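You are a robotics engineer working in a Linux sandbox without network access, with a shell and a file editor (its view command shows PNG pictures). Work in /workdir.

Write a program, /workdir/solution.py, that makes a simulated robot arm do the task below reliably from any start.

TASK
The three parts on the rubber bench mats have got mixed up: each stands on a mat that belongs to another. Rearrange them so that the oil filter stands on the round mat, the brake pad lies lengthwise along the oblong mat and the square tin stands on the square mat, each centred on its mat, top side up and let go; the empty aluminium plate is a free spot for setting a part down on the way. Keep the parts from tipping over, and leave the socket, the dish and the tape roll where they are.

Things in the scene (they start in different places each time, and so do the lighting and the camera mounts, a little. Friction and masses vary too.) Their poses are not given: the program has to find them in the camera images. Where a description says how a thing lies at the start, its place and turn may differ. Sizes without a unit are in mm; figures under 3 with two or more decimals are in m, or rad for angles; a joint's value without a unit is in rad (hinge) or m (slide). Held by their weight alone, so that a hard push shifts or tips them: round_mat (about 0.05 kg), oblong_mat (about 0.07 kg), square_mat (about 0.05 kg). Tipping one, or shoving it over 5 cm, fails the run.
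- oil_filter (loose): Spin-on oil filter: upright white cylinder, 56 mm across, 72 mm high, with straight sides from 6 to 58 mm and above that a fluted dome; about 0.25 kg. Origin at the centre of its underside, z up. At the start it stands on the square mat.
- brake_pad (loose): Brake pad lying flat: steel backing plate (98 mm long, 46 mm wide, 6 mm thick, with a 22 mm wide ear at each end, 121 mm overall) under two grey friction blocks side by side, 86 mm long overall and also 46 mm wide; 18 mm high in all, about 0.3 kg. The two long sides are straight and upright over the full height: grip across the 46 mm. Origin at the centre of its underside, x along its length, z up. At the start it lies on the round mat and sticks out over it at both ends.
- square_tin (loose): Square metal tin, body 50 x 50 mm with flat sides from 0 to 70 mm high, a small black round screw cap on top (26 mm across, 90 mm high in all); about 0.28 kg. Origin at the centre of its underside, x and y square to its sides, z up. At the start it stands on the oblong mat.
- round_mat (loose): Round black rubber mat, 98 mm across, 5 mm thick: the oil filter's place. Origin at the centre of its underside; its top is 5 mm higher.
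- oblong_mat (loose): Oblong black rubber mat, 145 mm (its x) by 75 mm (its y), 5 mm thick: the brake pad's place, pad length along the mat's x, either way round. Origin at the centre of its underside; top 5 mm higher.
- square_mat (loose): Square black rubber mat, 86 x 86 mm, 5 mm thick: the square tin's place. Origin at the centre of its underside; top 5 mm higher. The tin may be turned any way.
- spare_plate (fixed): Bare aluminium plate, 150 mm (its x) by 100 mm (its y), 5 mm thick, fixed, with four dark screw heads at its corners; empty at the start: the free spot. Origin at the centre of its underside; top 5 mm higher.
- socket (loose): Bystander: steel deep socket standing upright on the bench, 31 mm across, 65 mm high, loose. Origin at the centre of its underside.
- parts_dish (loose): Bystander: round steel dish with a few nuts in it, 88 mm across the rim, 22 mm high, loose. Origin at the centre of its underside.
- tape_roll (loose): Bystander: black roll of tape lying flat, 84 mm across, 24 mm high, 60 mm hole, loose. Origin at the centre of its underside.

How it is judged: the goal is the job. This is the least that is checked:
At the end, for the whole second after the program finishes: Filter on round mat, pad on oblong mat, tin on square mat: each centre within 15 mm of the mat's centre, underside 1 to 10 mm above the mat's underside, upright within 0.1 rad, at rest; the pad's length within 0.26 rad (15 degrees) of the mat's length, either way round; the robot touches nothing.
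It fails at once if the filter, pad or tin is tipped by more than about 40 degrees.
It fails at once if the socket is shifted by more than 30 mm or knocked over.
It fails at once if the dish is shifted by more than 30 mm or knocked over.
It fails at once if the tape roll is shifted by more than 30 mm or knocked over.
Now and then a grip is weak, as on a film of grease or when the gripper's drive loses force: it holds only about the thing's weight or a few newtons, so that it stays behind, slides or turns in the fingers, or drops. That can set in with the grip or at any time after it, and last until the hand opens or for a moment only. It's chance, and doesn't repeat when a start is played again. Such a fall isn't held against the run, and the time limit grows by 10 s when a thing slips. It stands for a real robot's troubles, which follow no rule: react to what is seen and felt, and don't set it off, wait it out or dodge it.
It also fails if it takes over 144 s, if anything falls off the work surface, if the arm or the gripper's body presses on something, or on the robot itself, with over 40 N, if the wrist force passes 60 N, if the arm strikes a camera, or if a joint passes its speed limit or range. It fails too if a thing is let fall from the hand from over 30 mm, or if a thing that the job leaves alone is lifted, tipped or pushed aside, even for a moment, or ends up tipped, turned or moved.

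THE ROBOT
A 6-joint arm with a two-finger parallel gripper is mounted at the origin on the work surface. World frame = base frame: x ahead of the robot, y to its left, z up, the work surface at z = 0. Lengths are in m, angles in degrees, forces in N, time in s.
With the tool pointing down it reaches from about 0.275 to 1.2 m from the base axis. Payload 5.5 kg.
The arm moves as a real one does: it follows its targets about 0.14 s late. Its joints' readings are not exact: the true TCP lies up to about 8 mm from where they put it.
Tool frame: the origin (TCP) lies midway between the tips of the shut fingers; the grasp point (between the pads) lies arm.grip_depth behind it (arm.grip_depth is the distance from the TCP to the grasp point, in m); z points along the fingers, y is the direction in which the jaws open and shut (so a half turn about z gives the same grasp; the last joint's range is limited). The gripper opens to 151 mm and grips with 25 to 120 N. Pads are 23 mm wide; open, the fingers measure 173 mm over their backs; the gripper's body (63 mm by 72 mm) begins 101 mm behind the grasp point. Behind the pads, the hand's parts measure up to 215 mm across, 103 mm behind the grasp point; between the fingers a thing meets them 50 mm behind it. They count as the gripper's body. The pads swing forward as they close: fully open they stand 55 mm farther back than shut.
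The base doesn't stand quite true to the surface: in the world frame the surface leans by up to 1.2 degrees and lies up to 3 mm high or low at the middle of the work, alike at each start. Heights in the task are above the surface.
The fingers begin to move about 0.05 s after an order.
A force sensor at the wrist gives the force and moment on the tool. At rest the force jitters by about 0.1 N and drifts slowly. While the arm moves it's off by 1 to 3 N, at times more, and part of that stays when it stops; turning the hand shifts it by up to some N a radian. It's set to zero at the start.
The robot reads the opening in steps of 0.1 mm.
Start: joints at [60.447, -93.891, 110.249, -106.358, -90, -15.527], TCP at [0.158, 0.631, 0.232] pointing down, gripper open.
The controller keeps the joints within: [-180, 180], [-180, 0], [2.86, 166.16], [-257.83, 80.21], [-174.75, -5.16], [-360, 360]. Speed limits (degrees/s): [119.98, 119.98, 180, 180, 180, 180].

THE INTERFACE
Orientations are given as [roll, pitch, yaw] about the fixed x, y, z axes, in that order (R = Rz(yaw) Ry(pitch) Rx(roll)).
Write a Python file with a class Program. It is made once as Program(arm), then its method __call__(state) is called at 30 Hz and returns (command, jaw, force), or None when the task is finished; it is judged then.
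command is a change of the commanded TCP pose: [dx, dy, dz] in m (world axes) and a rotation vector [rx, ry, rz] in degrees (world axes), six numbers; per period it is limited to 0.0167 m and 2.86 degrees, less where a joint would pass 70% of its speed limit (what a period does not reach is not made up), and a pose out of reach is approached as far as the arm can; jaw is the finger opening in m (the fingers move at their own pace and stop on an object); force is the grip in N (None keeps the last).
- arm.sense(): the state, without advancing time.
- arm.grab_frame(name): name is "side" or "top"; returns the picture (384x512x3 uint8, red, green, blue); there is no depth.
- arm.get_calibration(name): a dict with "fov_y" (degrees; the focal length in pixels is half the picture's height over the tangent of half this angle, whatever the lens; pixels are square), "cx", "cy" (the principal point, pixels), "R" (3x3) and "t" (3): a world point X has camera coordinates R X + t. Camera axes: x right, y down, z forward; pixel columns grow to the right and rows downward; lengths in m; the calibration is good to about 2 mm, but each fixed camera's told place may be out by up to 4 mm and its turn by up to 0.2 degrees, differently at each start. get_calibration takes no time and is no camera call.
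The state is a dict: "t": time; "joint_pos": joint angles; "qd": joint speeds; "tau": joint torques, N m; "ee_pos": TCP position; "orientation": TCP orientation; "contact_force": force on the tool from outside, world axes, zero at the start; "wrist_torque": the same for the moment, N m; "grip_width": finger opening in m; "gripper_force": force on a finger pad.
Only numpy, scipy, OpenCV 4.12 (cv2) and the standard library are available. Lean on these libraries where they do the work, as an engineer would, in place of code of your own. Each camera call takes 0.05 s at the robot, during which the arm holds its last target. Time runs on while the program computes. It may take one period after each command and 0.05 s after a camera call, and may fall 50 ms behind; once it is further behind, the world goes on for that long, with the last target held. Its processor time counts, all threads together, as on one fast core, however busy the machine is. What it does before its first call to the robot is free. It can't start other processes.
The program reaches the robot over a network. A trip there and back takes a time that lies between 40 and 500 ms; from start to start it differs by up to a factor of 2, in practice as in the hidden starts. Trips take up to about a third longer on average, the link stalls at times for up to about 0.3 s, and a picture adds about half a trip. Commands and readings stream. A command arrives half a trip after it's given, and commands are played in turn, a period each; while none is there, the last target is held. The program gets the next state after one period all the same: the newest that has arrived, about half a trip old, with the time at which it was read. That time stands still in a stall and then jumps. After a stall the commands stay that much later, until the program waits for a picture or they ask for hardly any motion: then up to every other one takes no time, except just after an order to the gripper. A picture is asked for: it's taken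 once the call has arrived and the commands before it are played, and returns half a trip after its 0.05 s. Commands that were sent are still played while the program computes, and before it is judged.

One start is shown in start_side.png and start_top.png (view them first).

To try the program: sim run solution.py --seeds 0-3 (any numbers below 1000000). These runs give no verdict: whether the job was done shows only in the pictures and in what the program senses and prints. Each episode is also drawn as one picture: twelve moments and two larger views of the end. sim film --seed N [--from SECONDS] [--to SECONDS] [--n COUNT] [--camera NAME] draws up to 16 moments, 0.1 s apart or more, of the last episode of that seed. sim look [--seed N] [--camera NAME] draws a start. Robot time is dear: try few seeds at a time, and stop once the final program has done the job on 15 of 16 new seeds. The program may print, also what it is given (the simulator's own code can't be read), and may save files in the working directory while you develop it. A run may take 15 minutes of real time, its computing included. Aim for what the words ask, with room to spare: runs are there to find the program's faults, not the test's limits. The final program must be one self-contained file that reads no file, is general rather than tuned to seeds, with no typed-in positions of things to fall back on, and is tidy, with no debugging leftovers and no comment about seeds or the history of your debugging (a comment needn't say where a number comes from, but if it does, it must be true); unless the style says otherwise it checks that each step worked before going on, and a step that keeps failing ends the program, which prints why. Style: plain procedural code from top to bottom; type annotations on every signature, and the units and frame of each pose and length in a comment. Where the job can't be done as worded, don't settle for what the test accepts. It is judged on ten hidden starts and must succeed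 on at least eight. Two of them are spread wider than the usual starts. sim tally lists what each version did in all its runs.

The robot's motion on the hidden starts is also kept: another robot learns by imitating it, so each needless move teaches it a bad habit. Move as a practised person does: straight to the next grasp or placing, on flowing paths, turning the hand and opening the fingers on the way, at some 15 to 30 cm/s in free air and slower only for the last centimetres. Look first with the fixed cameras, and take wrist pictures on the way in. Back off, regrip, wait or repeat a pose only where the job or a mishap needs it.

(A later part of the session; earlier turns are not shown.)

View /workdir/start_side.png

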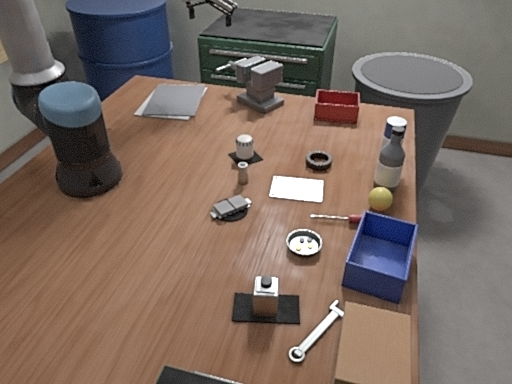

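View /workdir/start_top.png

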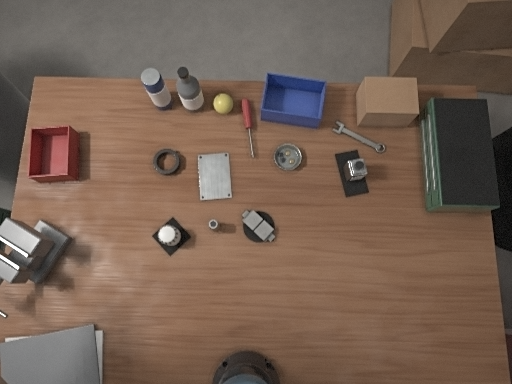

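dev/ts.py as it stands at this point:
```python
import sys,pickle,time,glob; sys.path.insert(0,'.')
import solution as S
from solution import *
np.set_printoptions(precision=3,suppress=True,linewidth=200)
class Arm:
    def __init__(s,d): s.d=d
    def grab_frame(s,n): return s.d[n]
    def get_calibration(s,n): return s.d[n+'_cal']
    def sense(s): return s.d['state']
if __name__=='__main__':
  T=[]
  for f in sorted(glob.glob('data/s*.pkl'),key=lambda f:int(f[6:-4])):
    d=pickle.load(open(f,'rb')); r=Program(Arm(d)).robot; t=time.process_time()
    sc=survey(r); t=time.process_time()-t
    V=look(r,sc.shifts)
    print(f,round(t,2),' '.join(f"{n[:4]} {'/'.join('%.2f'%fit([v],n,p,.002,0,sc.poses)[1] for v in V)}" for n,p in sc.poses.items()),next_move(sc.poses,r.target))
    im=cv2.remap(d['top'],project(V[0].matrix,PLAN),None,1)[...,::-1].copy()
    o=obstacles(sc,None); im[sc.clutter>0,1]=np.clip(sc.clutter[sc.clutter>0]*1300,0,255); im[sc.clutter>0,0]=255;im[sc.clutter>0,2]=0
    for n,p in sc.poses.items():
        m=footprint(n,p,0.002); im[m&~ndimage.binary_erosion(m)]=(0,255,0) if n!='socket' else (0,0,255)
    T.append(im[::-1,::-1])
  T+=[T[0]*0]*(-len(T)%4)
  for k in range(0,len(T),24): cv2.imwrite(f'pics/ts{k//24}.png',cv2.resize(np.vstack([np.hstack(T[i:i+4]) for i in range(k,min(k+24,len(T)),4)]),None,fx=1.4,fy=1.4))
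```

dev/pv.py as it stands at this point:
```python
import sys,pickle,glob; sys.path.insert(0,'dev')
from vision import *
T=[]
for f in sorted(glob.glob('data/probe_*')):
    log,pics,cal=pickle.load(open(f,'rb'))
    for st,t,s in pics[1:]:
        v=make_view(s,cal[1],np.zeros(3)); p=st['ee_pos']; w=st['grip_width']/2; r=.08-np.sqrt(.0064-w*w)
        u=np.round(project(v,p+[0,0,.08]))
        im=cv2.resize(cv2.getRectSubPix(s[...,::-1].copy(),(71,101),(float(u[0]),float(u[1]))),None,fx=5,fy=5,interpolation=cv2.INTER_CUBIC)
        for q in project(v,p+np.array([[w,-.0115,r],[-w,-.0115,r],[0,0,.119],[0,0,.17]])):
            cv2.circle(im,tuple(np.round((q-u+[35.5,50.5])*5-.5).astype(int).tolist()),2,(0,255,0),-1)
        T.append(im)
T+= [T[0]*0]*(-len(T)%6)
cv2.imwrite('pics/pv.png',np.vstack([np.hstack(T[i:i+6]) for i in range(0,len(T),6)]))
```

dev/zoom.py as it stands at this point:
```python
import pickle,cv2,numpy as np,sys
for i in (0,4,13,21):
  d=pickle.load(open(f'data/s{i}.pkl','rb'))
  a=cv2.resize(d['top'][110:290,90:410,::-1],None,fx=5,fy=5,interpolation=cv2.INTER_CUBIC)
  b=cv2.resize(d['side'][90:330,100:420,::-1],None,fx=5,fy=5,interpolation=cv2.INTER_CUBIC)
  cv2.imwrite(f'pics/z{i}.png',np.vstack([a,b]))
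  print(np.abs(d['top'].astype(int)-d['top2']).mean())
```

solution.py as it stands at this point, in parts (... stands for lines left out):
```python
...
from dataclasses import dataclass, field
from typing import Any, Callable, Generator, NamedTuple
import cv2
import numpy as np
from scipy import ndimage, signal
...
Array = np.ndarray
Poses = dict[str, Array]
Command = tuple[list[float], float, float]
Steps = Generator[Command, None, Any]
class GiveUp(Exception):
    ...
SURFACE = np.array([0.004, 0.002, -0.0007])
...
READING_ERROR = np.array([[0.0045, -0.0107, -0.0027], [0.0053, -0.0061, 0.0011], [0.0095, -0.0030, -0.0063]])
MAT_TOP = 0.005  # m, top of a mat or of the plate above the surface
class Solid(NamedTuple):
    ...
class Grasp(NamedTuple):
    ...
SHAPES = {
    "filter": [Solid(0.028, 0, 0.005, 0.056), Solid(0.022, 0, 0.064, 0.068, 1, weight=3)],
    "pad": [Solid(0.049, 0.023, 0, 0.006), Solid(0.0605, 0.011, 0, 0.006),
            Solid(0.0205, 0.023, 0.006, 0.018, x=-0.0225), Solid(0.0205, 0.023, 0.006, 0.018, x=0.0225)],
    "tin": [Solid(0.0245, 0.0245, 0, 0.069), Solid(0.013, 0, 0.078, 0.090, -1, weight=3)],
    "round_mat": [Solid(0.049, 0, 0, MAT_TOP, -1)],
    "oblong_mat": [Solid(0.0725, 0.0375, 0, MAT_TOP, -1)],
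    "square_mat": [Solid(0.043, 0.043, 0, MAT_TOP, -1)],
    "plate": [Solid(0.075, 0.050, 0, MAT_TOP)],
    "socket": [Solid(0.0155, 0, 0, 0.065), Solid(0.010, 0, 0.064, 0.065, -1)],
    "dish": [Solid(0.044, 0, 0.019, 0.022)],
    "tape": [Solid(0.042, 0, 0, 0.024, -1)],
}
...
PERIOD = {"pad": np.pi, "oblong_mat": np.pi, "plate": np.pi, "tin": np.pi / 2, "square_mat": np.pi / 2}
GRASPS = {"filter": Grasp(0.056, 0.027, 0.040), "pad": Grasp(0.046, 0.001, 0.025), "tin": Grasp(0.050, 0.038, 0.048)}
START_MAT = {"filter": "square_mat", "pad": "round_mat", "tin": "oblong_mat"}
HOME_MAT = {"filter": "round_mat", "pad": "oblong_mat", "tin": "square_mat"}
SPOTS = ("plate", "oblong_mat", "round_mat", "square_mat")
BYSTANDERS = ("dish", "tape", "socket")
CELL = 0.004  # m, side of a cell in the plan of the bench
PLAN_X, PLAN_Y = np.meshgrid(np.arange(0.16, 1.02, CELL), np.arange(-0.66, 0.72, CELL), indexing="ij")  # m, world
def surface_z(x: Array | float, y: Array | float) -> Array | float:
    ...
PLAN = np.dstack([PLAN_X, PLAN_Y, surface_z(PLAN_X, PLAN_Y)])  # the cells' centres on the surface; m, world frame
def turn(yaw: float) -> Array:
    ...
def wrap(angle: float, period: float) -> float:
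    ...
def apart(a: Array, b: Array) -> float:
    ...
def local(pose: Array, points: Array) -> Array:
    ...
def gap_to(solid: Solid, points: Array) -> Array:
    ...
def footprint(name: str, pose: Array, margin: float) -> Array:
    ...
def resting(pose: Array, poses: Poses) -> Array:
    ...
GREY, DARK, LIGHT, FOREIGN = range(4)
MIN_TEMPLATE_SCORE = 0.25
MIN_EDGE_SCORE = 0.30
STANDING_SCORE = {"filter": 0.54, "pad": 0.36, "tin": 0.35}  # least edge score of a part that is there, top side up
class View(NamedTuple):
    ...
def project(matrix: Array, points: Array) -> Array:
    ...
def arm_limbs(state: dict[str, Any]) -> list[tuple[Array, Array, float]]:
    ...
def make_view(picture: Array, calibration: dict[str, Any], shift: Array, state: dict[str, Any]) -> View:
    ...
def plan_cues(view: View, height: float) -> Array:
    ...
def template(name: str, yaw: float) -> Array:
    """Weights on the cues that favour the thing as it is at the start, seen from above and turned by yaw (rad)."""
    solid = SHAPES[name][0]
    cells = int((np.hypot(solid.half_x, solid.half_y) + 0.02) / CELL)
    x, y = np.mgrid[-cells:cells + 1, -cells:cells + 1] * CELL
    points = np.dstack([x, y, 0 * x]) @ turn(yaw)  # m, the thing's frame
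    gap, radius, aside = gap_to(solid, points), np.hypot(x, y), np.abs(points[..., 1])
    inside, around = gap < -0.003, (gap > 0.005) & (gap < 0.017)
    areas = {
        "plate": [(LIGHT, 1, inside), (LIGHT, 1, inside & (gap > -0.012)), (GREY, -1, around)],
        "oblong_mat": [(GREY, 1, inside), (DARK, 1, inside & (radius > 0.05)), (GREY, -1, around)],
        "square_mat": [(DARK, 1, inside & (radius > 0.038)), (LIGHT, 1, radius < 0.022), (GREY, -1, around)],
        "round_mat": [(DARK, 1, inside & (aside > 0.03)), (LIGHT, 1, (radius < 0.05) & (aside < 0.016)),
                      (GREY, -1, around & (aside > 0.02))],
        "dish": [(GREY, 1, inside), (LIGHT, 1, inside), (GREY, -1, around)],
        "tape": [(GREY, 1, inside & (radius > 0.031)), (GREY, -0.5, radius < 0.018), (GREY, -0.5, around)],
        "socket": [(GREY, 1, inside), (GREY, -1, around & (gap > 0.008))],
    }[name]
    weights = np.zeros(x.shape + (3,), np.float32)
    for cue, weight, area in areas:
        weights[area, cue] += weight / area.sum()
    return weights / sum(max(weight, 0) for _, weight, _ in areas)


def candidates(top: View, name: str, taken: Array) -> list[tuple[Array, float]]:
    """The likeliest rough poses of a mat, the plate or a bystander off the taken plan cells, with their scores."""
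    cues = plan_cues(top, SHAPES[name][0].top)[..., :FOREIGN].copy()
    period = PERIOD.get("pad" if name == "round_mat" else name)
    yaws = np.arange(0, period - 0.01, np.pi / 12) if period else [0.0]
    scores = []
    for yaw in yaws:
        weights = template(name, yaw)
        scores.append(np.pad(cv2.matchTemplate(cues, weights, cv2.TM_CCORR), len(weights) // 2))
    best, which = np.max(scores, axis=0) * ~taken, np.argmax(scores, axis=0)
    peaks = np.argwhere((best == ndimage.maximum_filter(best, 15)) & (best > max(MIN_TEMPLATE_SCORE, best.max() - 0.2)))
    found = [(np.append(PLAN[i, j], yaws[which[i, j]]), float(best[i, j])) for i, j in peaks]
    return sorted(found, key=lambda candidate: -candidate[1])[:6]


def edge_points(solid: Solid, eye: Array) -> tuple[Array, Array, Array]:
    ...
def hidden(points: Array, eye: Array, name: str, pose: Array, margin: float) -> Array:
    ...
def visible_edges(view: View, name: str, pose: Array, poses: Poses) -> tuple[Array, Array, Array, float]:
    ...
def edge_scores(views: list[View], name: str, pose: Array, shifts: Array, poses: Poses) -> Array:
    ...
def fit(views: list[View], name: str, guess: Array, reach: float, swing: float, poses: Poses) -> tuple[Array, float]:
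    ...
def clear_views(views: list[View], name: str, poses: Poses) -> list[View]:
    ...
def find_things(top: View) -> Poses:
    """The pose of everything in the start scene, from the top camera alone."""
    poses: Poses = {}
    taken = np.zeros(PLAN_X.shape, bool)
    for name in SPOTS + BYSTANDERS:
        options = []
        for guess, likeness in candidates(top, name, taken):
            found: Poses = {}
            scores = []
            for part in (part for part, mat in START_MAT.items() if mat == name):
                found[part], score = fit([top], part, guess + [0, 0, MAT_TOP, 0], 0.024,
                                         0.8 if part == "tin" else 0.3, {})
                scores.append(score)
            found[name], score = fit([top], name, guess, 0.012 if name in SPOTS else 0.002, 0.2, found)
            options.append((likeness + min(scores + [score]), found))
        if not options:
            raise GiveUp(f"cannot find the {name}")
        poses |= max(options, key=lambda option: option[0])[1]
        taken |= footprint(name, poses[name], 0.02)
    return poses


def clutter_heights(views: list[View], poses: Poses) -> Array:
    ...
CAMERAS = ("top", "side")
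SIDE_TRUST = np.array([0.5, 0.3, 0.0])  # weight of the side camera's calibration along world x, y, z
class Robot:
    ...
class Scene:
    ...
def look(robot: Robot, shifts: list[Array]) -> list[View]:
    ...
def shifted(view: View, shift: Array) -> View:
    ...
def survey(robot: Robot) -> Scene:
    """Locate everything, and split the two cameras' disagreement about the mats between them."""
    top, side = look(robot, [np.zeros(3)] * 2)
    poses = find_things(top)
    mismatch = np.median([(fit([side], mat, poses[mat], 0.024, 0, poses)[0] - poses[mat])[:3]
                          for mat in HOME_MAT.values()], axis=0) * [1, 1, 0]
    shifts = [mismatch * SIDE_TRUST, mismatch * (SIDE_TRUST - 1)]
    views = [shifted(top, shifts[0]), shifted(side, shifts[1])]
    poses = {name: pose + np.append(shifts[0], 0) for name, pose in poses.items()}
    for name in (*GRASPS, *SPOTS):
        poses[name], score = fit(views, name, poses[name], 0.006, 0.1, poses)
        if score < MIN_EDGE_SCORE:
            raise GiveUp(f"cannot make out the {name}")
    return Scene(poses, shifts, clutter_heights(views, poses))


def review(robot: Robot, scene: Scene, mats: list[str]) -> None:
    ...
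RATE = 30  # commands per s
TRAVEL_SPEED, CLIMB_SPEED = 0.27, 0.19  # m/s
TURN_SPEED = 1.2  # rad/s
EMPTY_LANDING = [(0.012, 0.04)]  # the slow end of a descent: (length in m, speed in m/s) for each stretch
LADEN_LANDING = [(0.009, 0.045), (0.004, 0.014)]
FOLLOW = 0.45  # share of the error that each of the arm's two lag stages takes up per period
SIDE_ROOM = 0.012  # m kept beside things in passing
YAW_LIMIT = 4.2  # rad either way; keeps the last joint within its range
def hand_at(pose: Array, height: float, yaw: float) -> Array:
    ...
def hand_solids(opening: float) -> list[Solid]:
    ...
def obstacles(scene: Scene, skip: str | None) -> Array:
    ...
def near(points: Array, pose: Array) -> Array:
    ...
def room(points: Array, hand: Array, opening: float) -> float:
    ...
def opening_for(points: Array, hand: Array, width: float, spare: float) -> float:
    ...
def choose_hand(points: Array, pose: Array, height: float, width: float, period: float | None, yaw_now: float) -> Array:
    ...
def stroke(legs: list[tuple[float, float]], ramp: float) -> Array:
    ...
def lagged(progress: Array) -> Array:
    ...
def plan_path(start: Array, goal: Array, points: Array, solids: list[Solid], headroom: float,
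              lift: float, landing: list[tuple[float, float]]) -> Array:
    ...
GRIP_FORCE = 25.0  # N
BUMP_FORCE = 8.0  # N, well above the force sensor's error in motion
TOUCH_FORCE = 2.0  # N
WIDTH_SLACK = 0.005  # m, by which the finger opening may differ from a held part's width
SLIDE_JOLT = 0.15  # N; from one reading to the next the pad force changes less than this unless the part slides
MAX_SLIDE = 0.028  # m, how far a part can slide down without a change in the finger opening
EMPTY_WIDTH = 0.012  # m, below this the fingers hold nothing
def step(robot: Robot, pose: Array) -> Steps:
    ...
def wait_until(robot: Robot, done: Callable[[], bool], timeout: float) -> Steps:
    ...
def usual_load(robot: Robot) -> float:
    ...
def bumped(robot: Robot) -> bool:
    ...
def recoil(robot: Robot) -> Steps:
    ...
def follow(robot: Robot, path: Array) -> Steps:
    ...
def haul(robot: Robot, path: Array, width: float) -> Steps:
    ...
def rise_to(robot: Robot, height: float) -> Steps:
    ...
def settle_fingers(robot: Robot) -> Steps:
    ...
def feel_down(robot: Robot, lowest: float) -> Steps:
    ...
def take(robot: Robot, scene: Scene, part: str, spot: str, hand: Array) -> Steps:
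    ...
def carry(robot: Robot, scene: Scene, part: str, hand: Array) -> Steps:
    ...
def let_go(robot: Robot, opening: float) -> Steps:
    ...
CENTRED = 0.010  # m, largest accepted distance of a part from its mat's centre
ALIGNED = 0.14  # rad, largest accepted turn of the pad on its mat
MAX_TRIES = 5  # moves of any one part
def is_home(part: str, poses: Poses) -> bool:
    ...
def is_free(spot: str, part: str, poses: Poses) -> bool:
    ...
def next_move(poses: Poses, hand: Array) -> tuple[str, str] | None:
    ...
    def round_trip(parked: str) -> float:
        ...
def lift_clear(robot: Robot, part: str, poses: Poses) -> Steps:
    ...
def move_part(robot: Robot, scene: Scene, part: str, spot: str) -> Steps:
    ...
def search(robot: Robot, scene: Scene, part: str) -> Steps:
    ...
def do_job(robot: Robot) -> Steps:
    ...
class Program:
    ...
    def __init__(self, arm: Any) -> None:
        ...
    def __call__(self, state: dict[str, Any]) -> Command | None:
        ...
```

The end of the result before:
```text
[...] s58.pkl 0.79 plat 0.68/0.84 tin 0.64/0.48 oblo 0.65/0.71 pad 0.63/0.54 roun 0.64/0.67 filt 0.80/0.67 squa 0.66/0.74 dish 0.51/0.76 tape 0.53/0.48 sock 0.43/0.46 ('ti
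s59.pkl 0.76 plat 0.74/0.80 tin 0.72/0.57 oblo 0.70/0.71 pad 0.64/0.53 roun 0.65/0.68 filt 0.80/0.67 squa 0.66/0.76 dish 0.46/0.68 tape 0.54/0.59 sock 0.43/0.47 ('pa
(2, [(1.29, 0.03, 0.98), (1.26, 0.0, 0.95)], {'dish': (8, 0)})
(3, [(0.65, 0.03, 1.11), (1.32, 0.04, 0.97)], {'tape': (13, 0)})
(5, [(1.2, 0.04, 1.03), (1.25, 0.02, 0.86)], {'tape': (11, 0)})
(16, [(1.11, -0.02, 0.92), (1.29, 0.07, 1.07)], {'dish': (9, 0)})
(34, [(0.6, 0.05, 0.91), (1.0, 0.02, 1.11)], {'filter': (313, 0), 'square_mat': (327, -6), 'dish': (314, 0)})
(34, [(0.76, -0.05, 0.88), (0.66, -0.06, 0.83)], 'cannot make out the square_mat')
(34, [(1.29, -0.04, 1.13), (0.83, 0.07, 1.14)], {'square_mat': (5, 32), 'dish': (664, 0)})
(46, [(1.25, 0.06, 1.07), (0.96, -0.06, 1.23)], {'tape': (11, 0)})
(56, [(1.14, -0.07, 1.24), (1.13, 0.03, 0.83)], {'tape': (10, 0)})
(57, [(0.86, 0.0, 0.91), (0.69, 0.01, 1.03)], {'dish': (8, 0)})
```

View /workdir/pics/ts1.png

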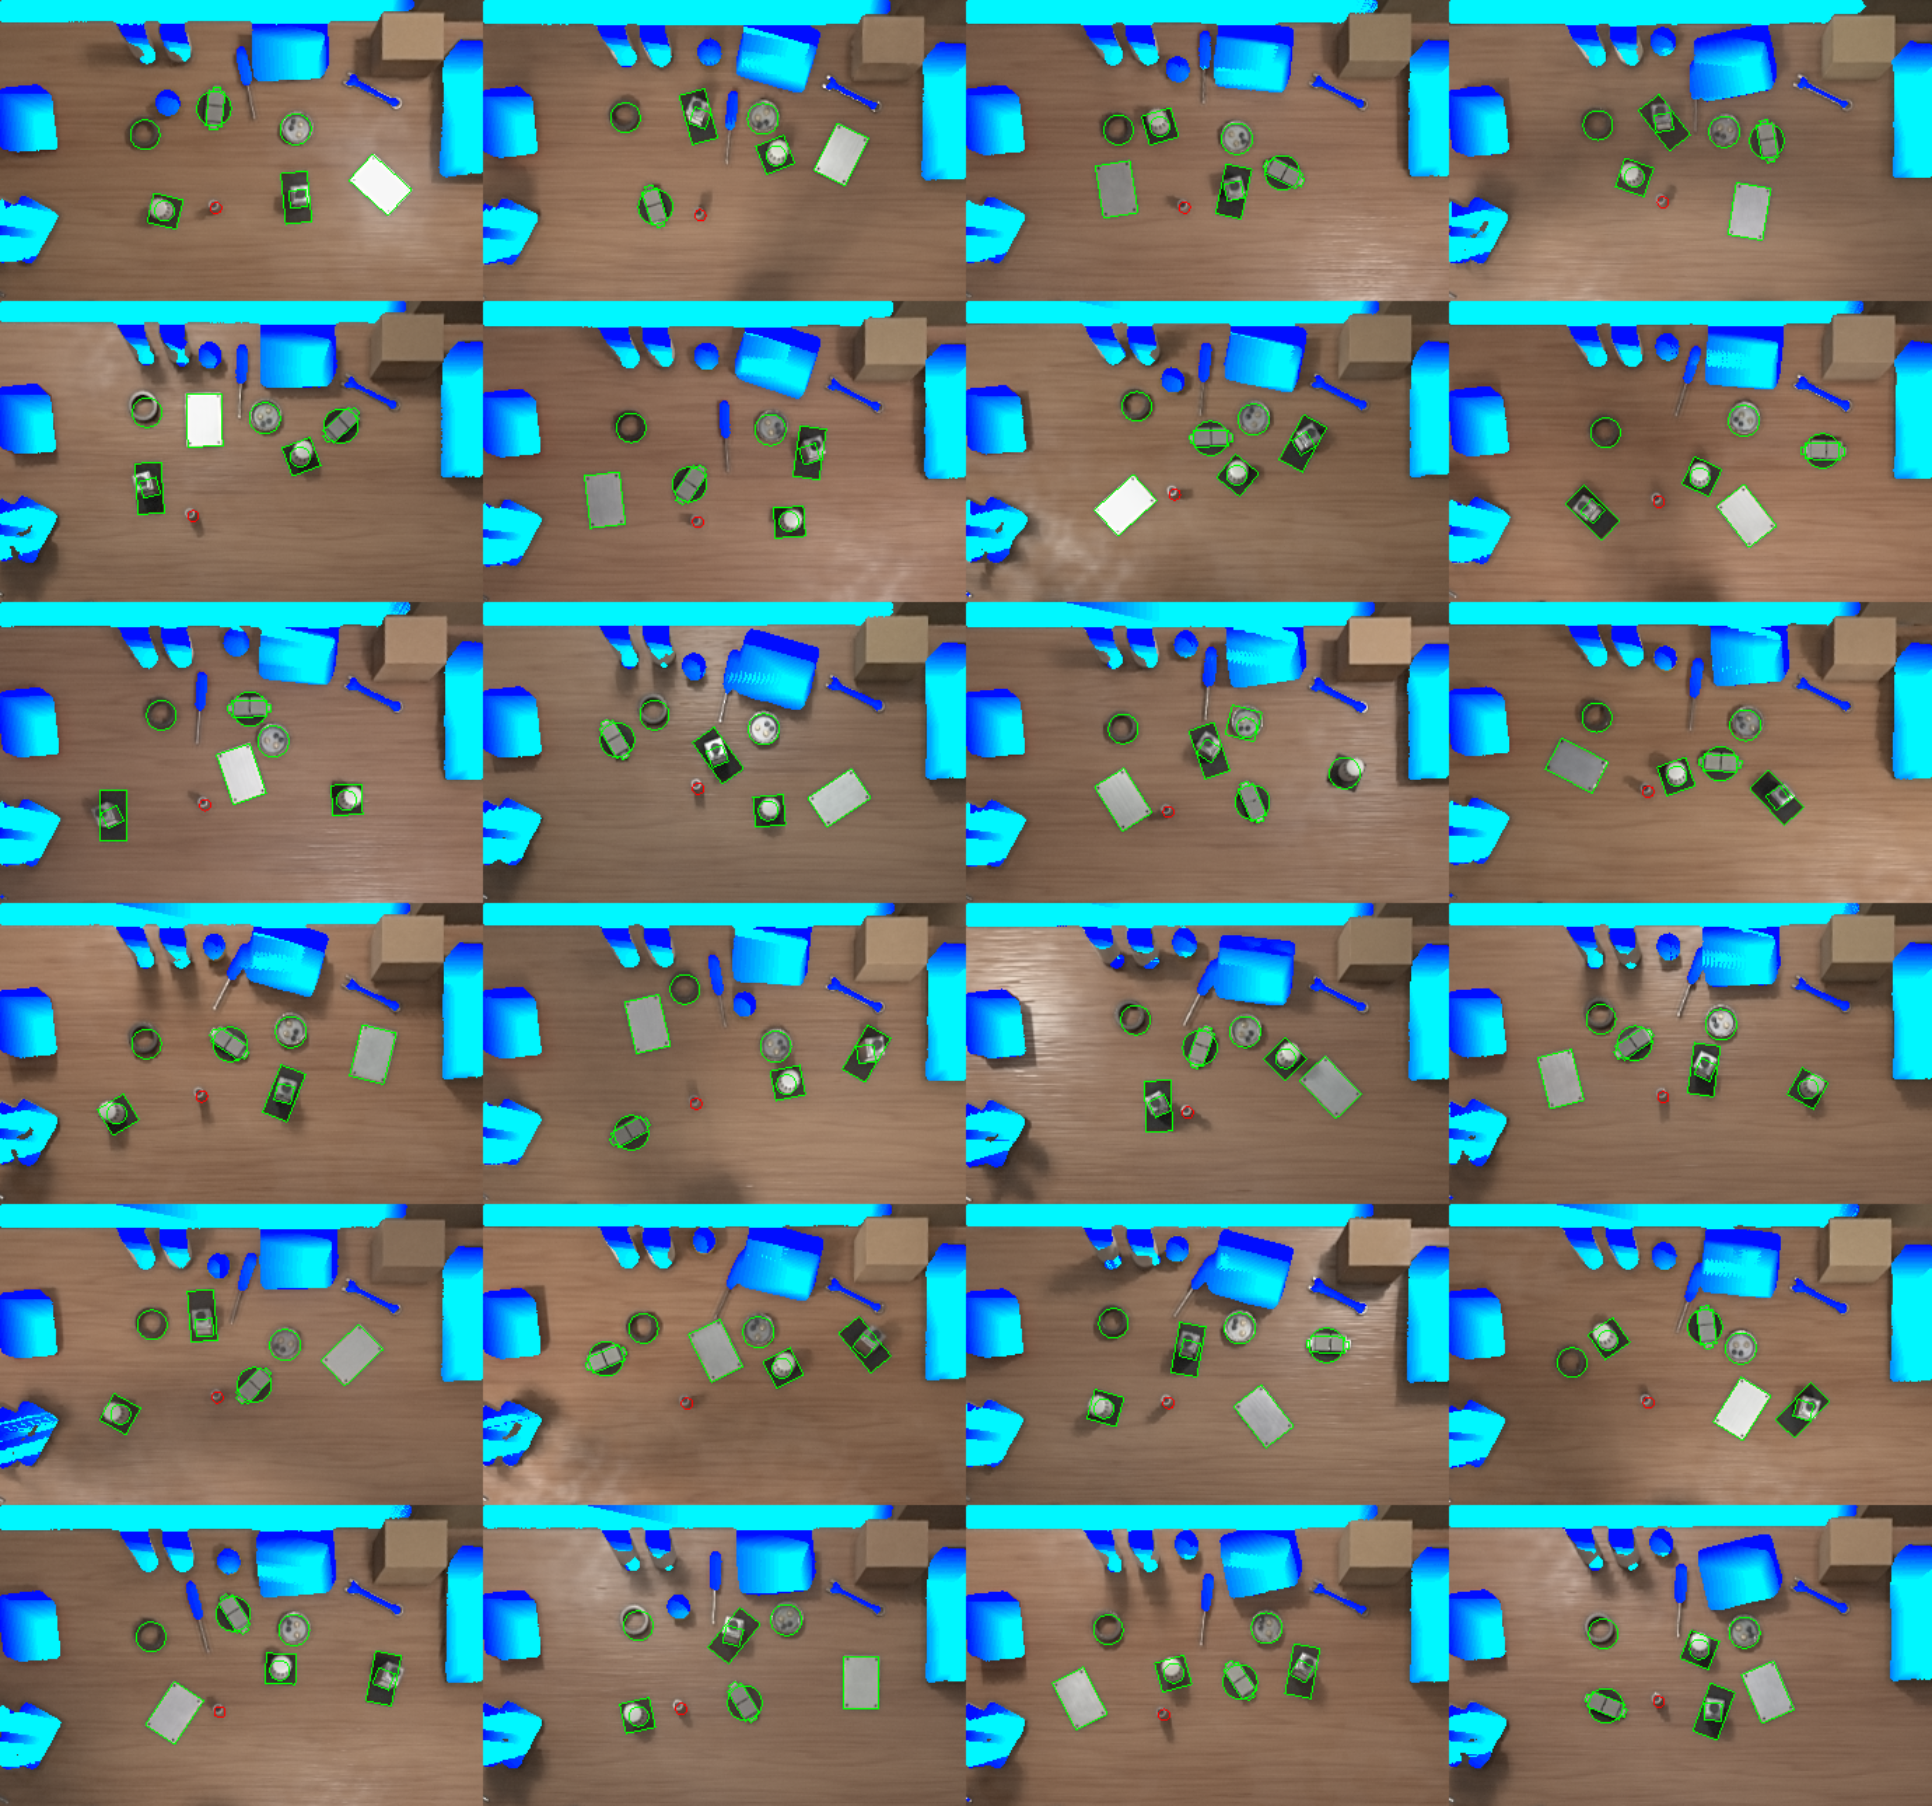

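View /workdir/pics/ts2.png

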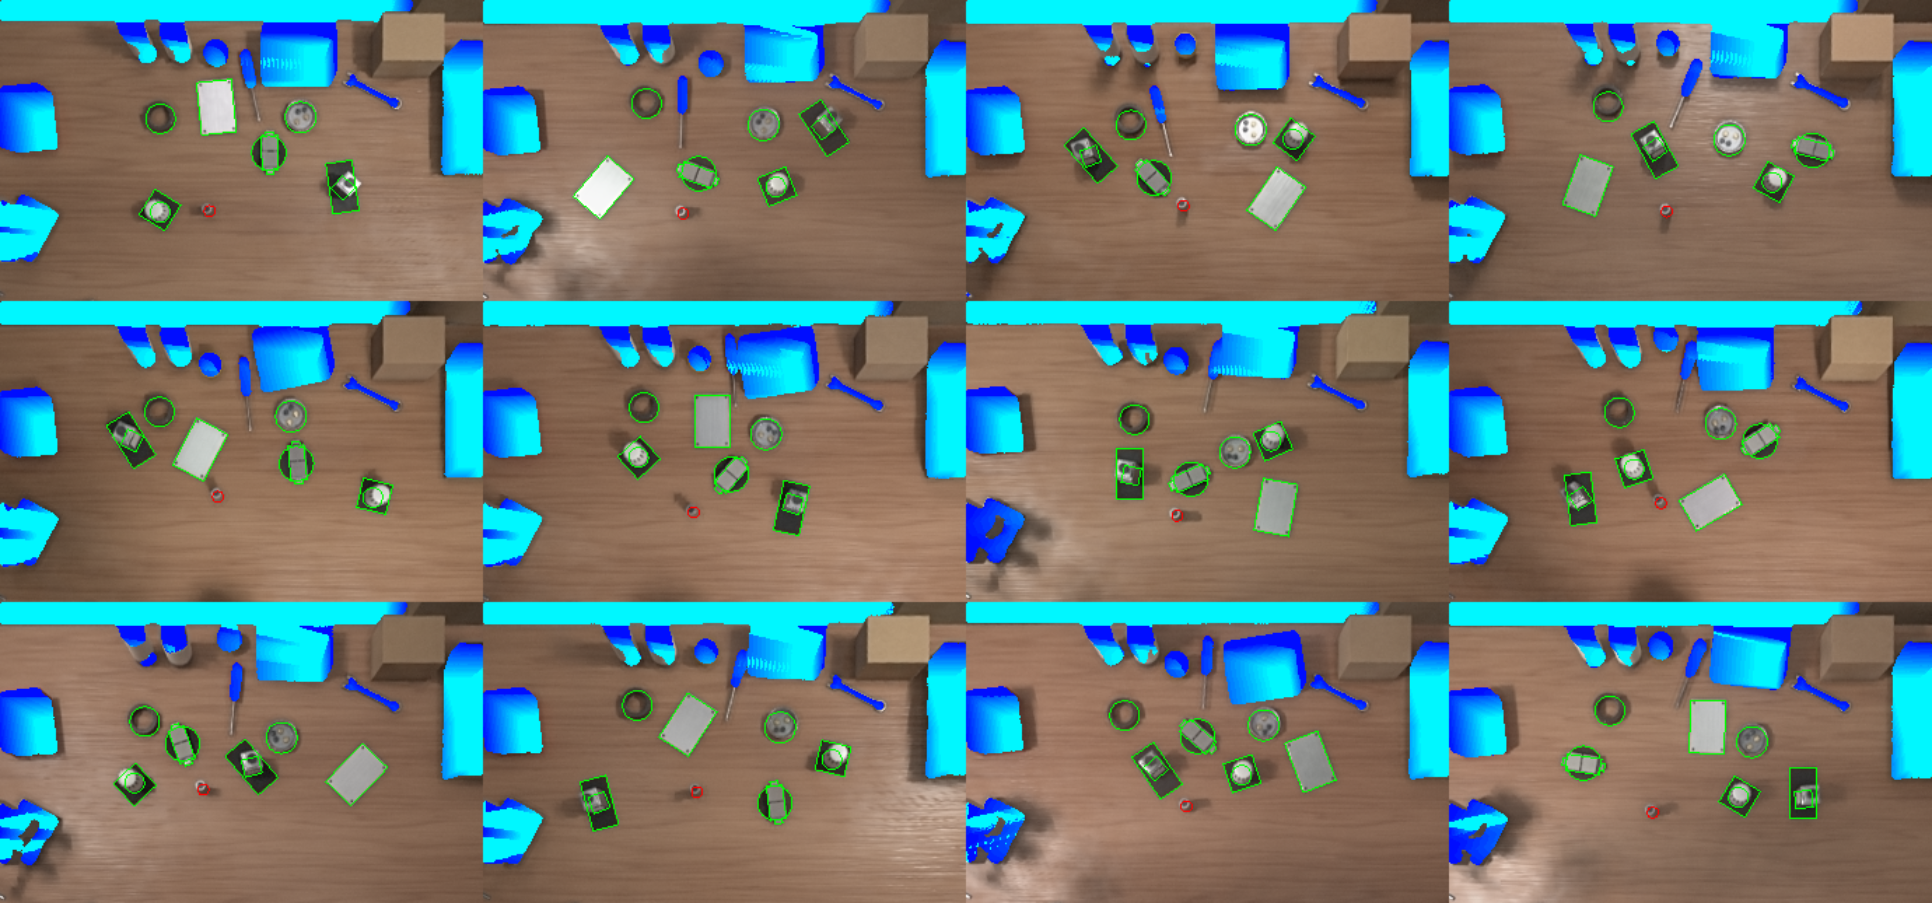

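```bash
cd /workdir; cat > dev/pv.py <<'E'
import sys,pickle,glob; sys.path.insert(0,'.')
from solution import *
T=[]
log,pics,cal=pickle.load(open(sorted(glob.glob('data/probe_*'))[0],'rb'))
for st,t,s in [pics[k] for k in (2,4,8)]:
    v=make_view(s,cal[1],np.zeros(3),st); p=st['ee_pos']-READING_ERROR@[*st['ee_pos'][:2],1]; w=st['grip_width']/2; r=.08-np.sqrt(.0064-w*w)
    u=np.round(project(v.matrix,p+[0,0,.06]))
    im=cv2.resize(cv2.getRectSubPix(s[...,::-1].copy(),(65,81),(float(u[0]),float(u[1]))),None,fx=10,fy=10,interpolation=cv2.INTER_CUBIC)
    for sg in(-1,1):
      for pts,c in(([[w,-.0115,0],[w+.011,-.0115,0],[w+.011,-.0115,.036],[w+.022,-.0115,.05]],(0,255,0)),([[w+.015,-.03,.066],[w+.024,-.03,.057],[w+.033,-.03,.066],[w+.015,-.03,.1]],(0,0,255))):
        q=project(v.matrix,p+np.array(pts)*[sg,1,1]+[0,0,r]); cv2.polylines(im,[np.round((q-u+[32.5,40.5])*10-.5).astype('i4')],False,c)
    T.append(im)
cv2.imwrite('pics/pv.png',np.hstack(T))
E
python3 dev/pv.py
python3 - <<'E'
s=open('/workdir/solution.py').read()
def rep(a,b):
    global s
    assert a in s,a
    s=s.replace(a,b)
rep('''[(LIGHT, 1, inside), (LIGHT, 1, inside & (gap > -0.012)), (GREY, -1, around)]''','''[(LIGHT, 0.5, inside), (GREY, 1, inside & (gap > -0.012)), (GREY, -1, around)]''')
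rep('''[(DARK, 1, inside & (radius > 0.038)), (LIGHT, 1, radius < 0.022), (GREY, -1, around)]''','''[(GREY, 1, inside), (DARK, 1, inside & (radius > 0.038)), (LIGHT, 0.3, radius < 0.03),
                       (GREY, -1, around)]''')
rep("best.max() - 0.2)","best.max() - 0.3)")
rep("options.append((likeness + min(scores + [score]), found))","options.append((likeness + 2 * min(scores + [score]), found))")
rep("""        if score < MIN_EDGE_SCORE:
            raise""","""        if score < STANDING_SCORE.get(name, MIN_EDGE_SCORE):
            raise""")
open('/workdir/solution.py','w').write(s)
E
cat > dev/margin.py <<'E'
import sys; sys.path.insert(0,'dev')
import ts; from ts import *
import re
src=open('solution.py').read().replace("        poses |= max(options","        M.append((name,sorted([o[0] for o in options])[::-1],[round(c[1],2) for c in candidates(top,name,taken)],int(np.argmax([o[0] for o in options]))))\n        poses |= max(options")
from multiprocessing import Pool
def one(i):
    g={'M':[],'__name__':'__main__'}; exec(src,g); d=pickle.load(open(f'data/s{i}.pkl','rb')); P=g['survey'](g['Program'](Arm(d)).robot).poses
    gap=min(gap_to(SHAPES[a][0],local(P[a],P['socket'][:3]))-.0155 for a in SPOTS)
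    return [(m[0],round(m[1][0]-(m[1]+[0])[1],2),i,m[2],m[3]) for m in g['M']],(round(gap*1e3),i,(local(P['oblong_mat'],P['socket'][:3])*1e3).round())
R=Pool(4).map(one,range(60))
for k in range(7): print(sorted([r[0][k] for r in R])[:3], 'minT',min(r[0][k][3][r[0][k][4]] for r in R))
print(sorted([r[1] for r in R],key=lambda x:x[0])[:5])
E
OPENBLAS_NUM_THREADS=1 python3 dev/margin.py
```

View /workdir/pics/pv.png

```text
[('plate', 0.62, 11, [0.92, 0.64], 0), ('plate', 2.0, 35, [0.97], 0), ('plate', 2.11, 26, [0.93], 0)] minT 0.91
[('oblong_mat', 0.94, 9, [0.86, 0.62, 0.61, 0.57], 0), ('oblong_mat', 0.96, 48, [0.9, 0.71], 0), ('oblong_mat', 0.98, 16, [0.92, 0.7], 0)] minT 0.84
[('round_mat', 0.33, 19, [0.89, 0.71], 0), ('round_mat', 0.36, 20, [0.84, 0.71], 0), ('round_mat', 0.36, 37, [0.88, 0.73], 0)] minT 0.84
[('square_mat', 0.66, 54, [0.83, 0.63, 0.59, 0.56, 0.54, 0.54], 0), ('square_mat', 0.67, 21, [0.77, 0.67, 0.58, 0.55, 0.52, 0.52], 0), ('square_mat', 0.71, 15, [0.8, 0.66, 0.54, 0.52, 0.51], 0)] minT 0.76
[('dish', 0.16, 17, [0.8, 0.63, 0.57, 0.57, 0.54, 0.53], 0), ('dish', 0.19, 4, [0.81, 0.69, 0.67, 0.64, 0.6], 0), ('dish', 0.2, 40, [0.82, 0.59, 0.55, 0.55], 0)] minT 0.78
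[('tape', 1.56, 46, [0.83], 0), ('tape', 1.67, 12, [0.91], 0), ('tape', 1.72, 21, [0.81], 0)] minT 0.75
[('socket', 0.29, 14, [0.89, 0.82, 0.76], 0), ('socket', 0.32, 37, [0.92, 0.84, 0.81], 0), ('socket', 0.34, 25, [0.89, 0.77, 0.76], 0)] minT 0.8
[(28, 17, array([-61., 255.,   0.])), (30, 7, array([247., -36.,  -1.])), (30, 38, array([-22., -83.,  -0.])), (31, 35, array([262., 256.,   1.])), (32, 34, array([-125.,  168.,   -0.]))]
```

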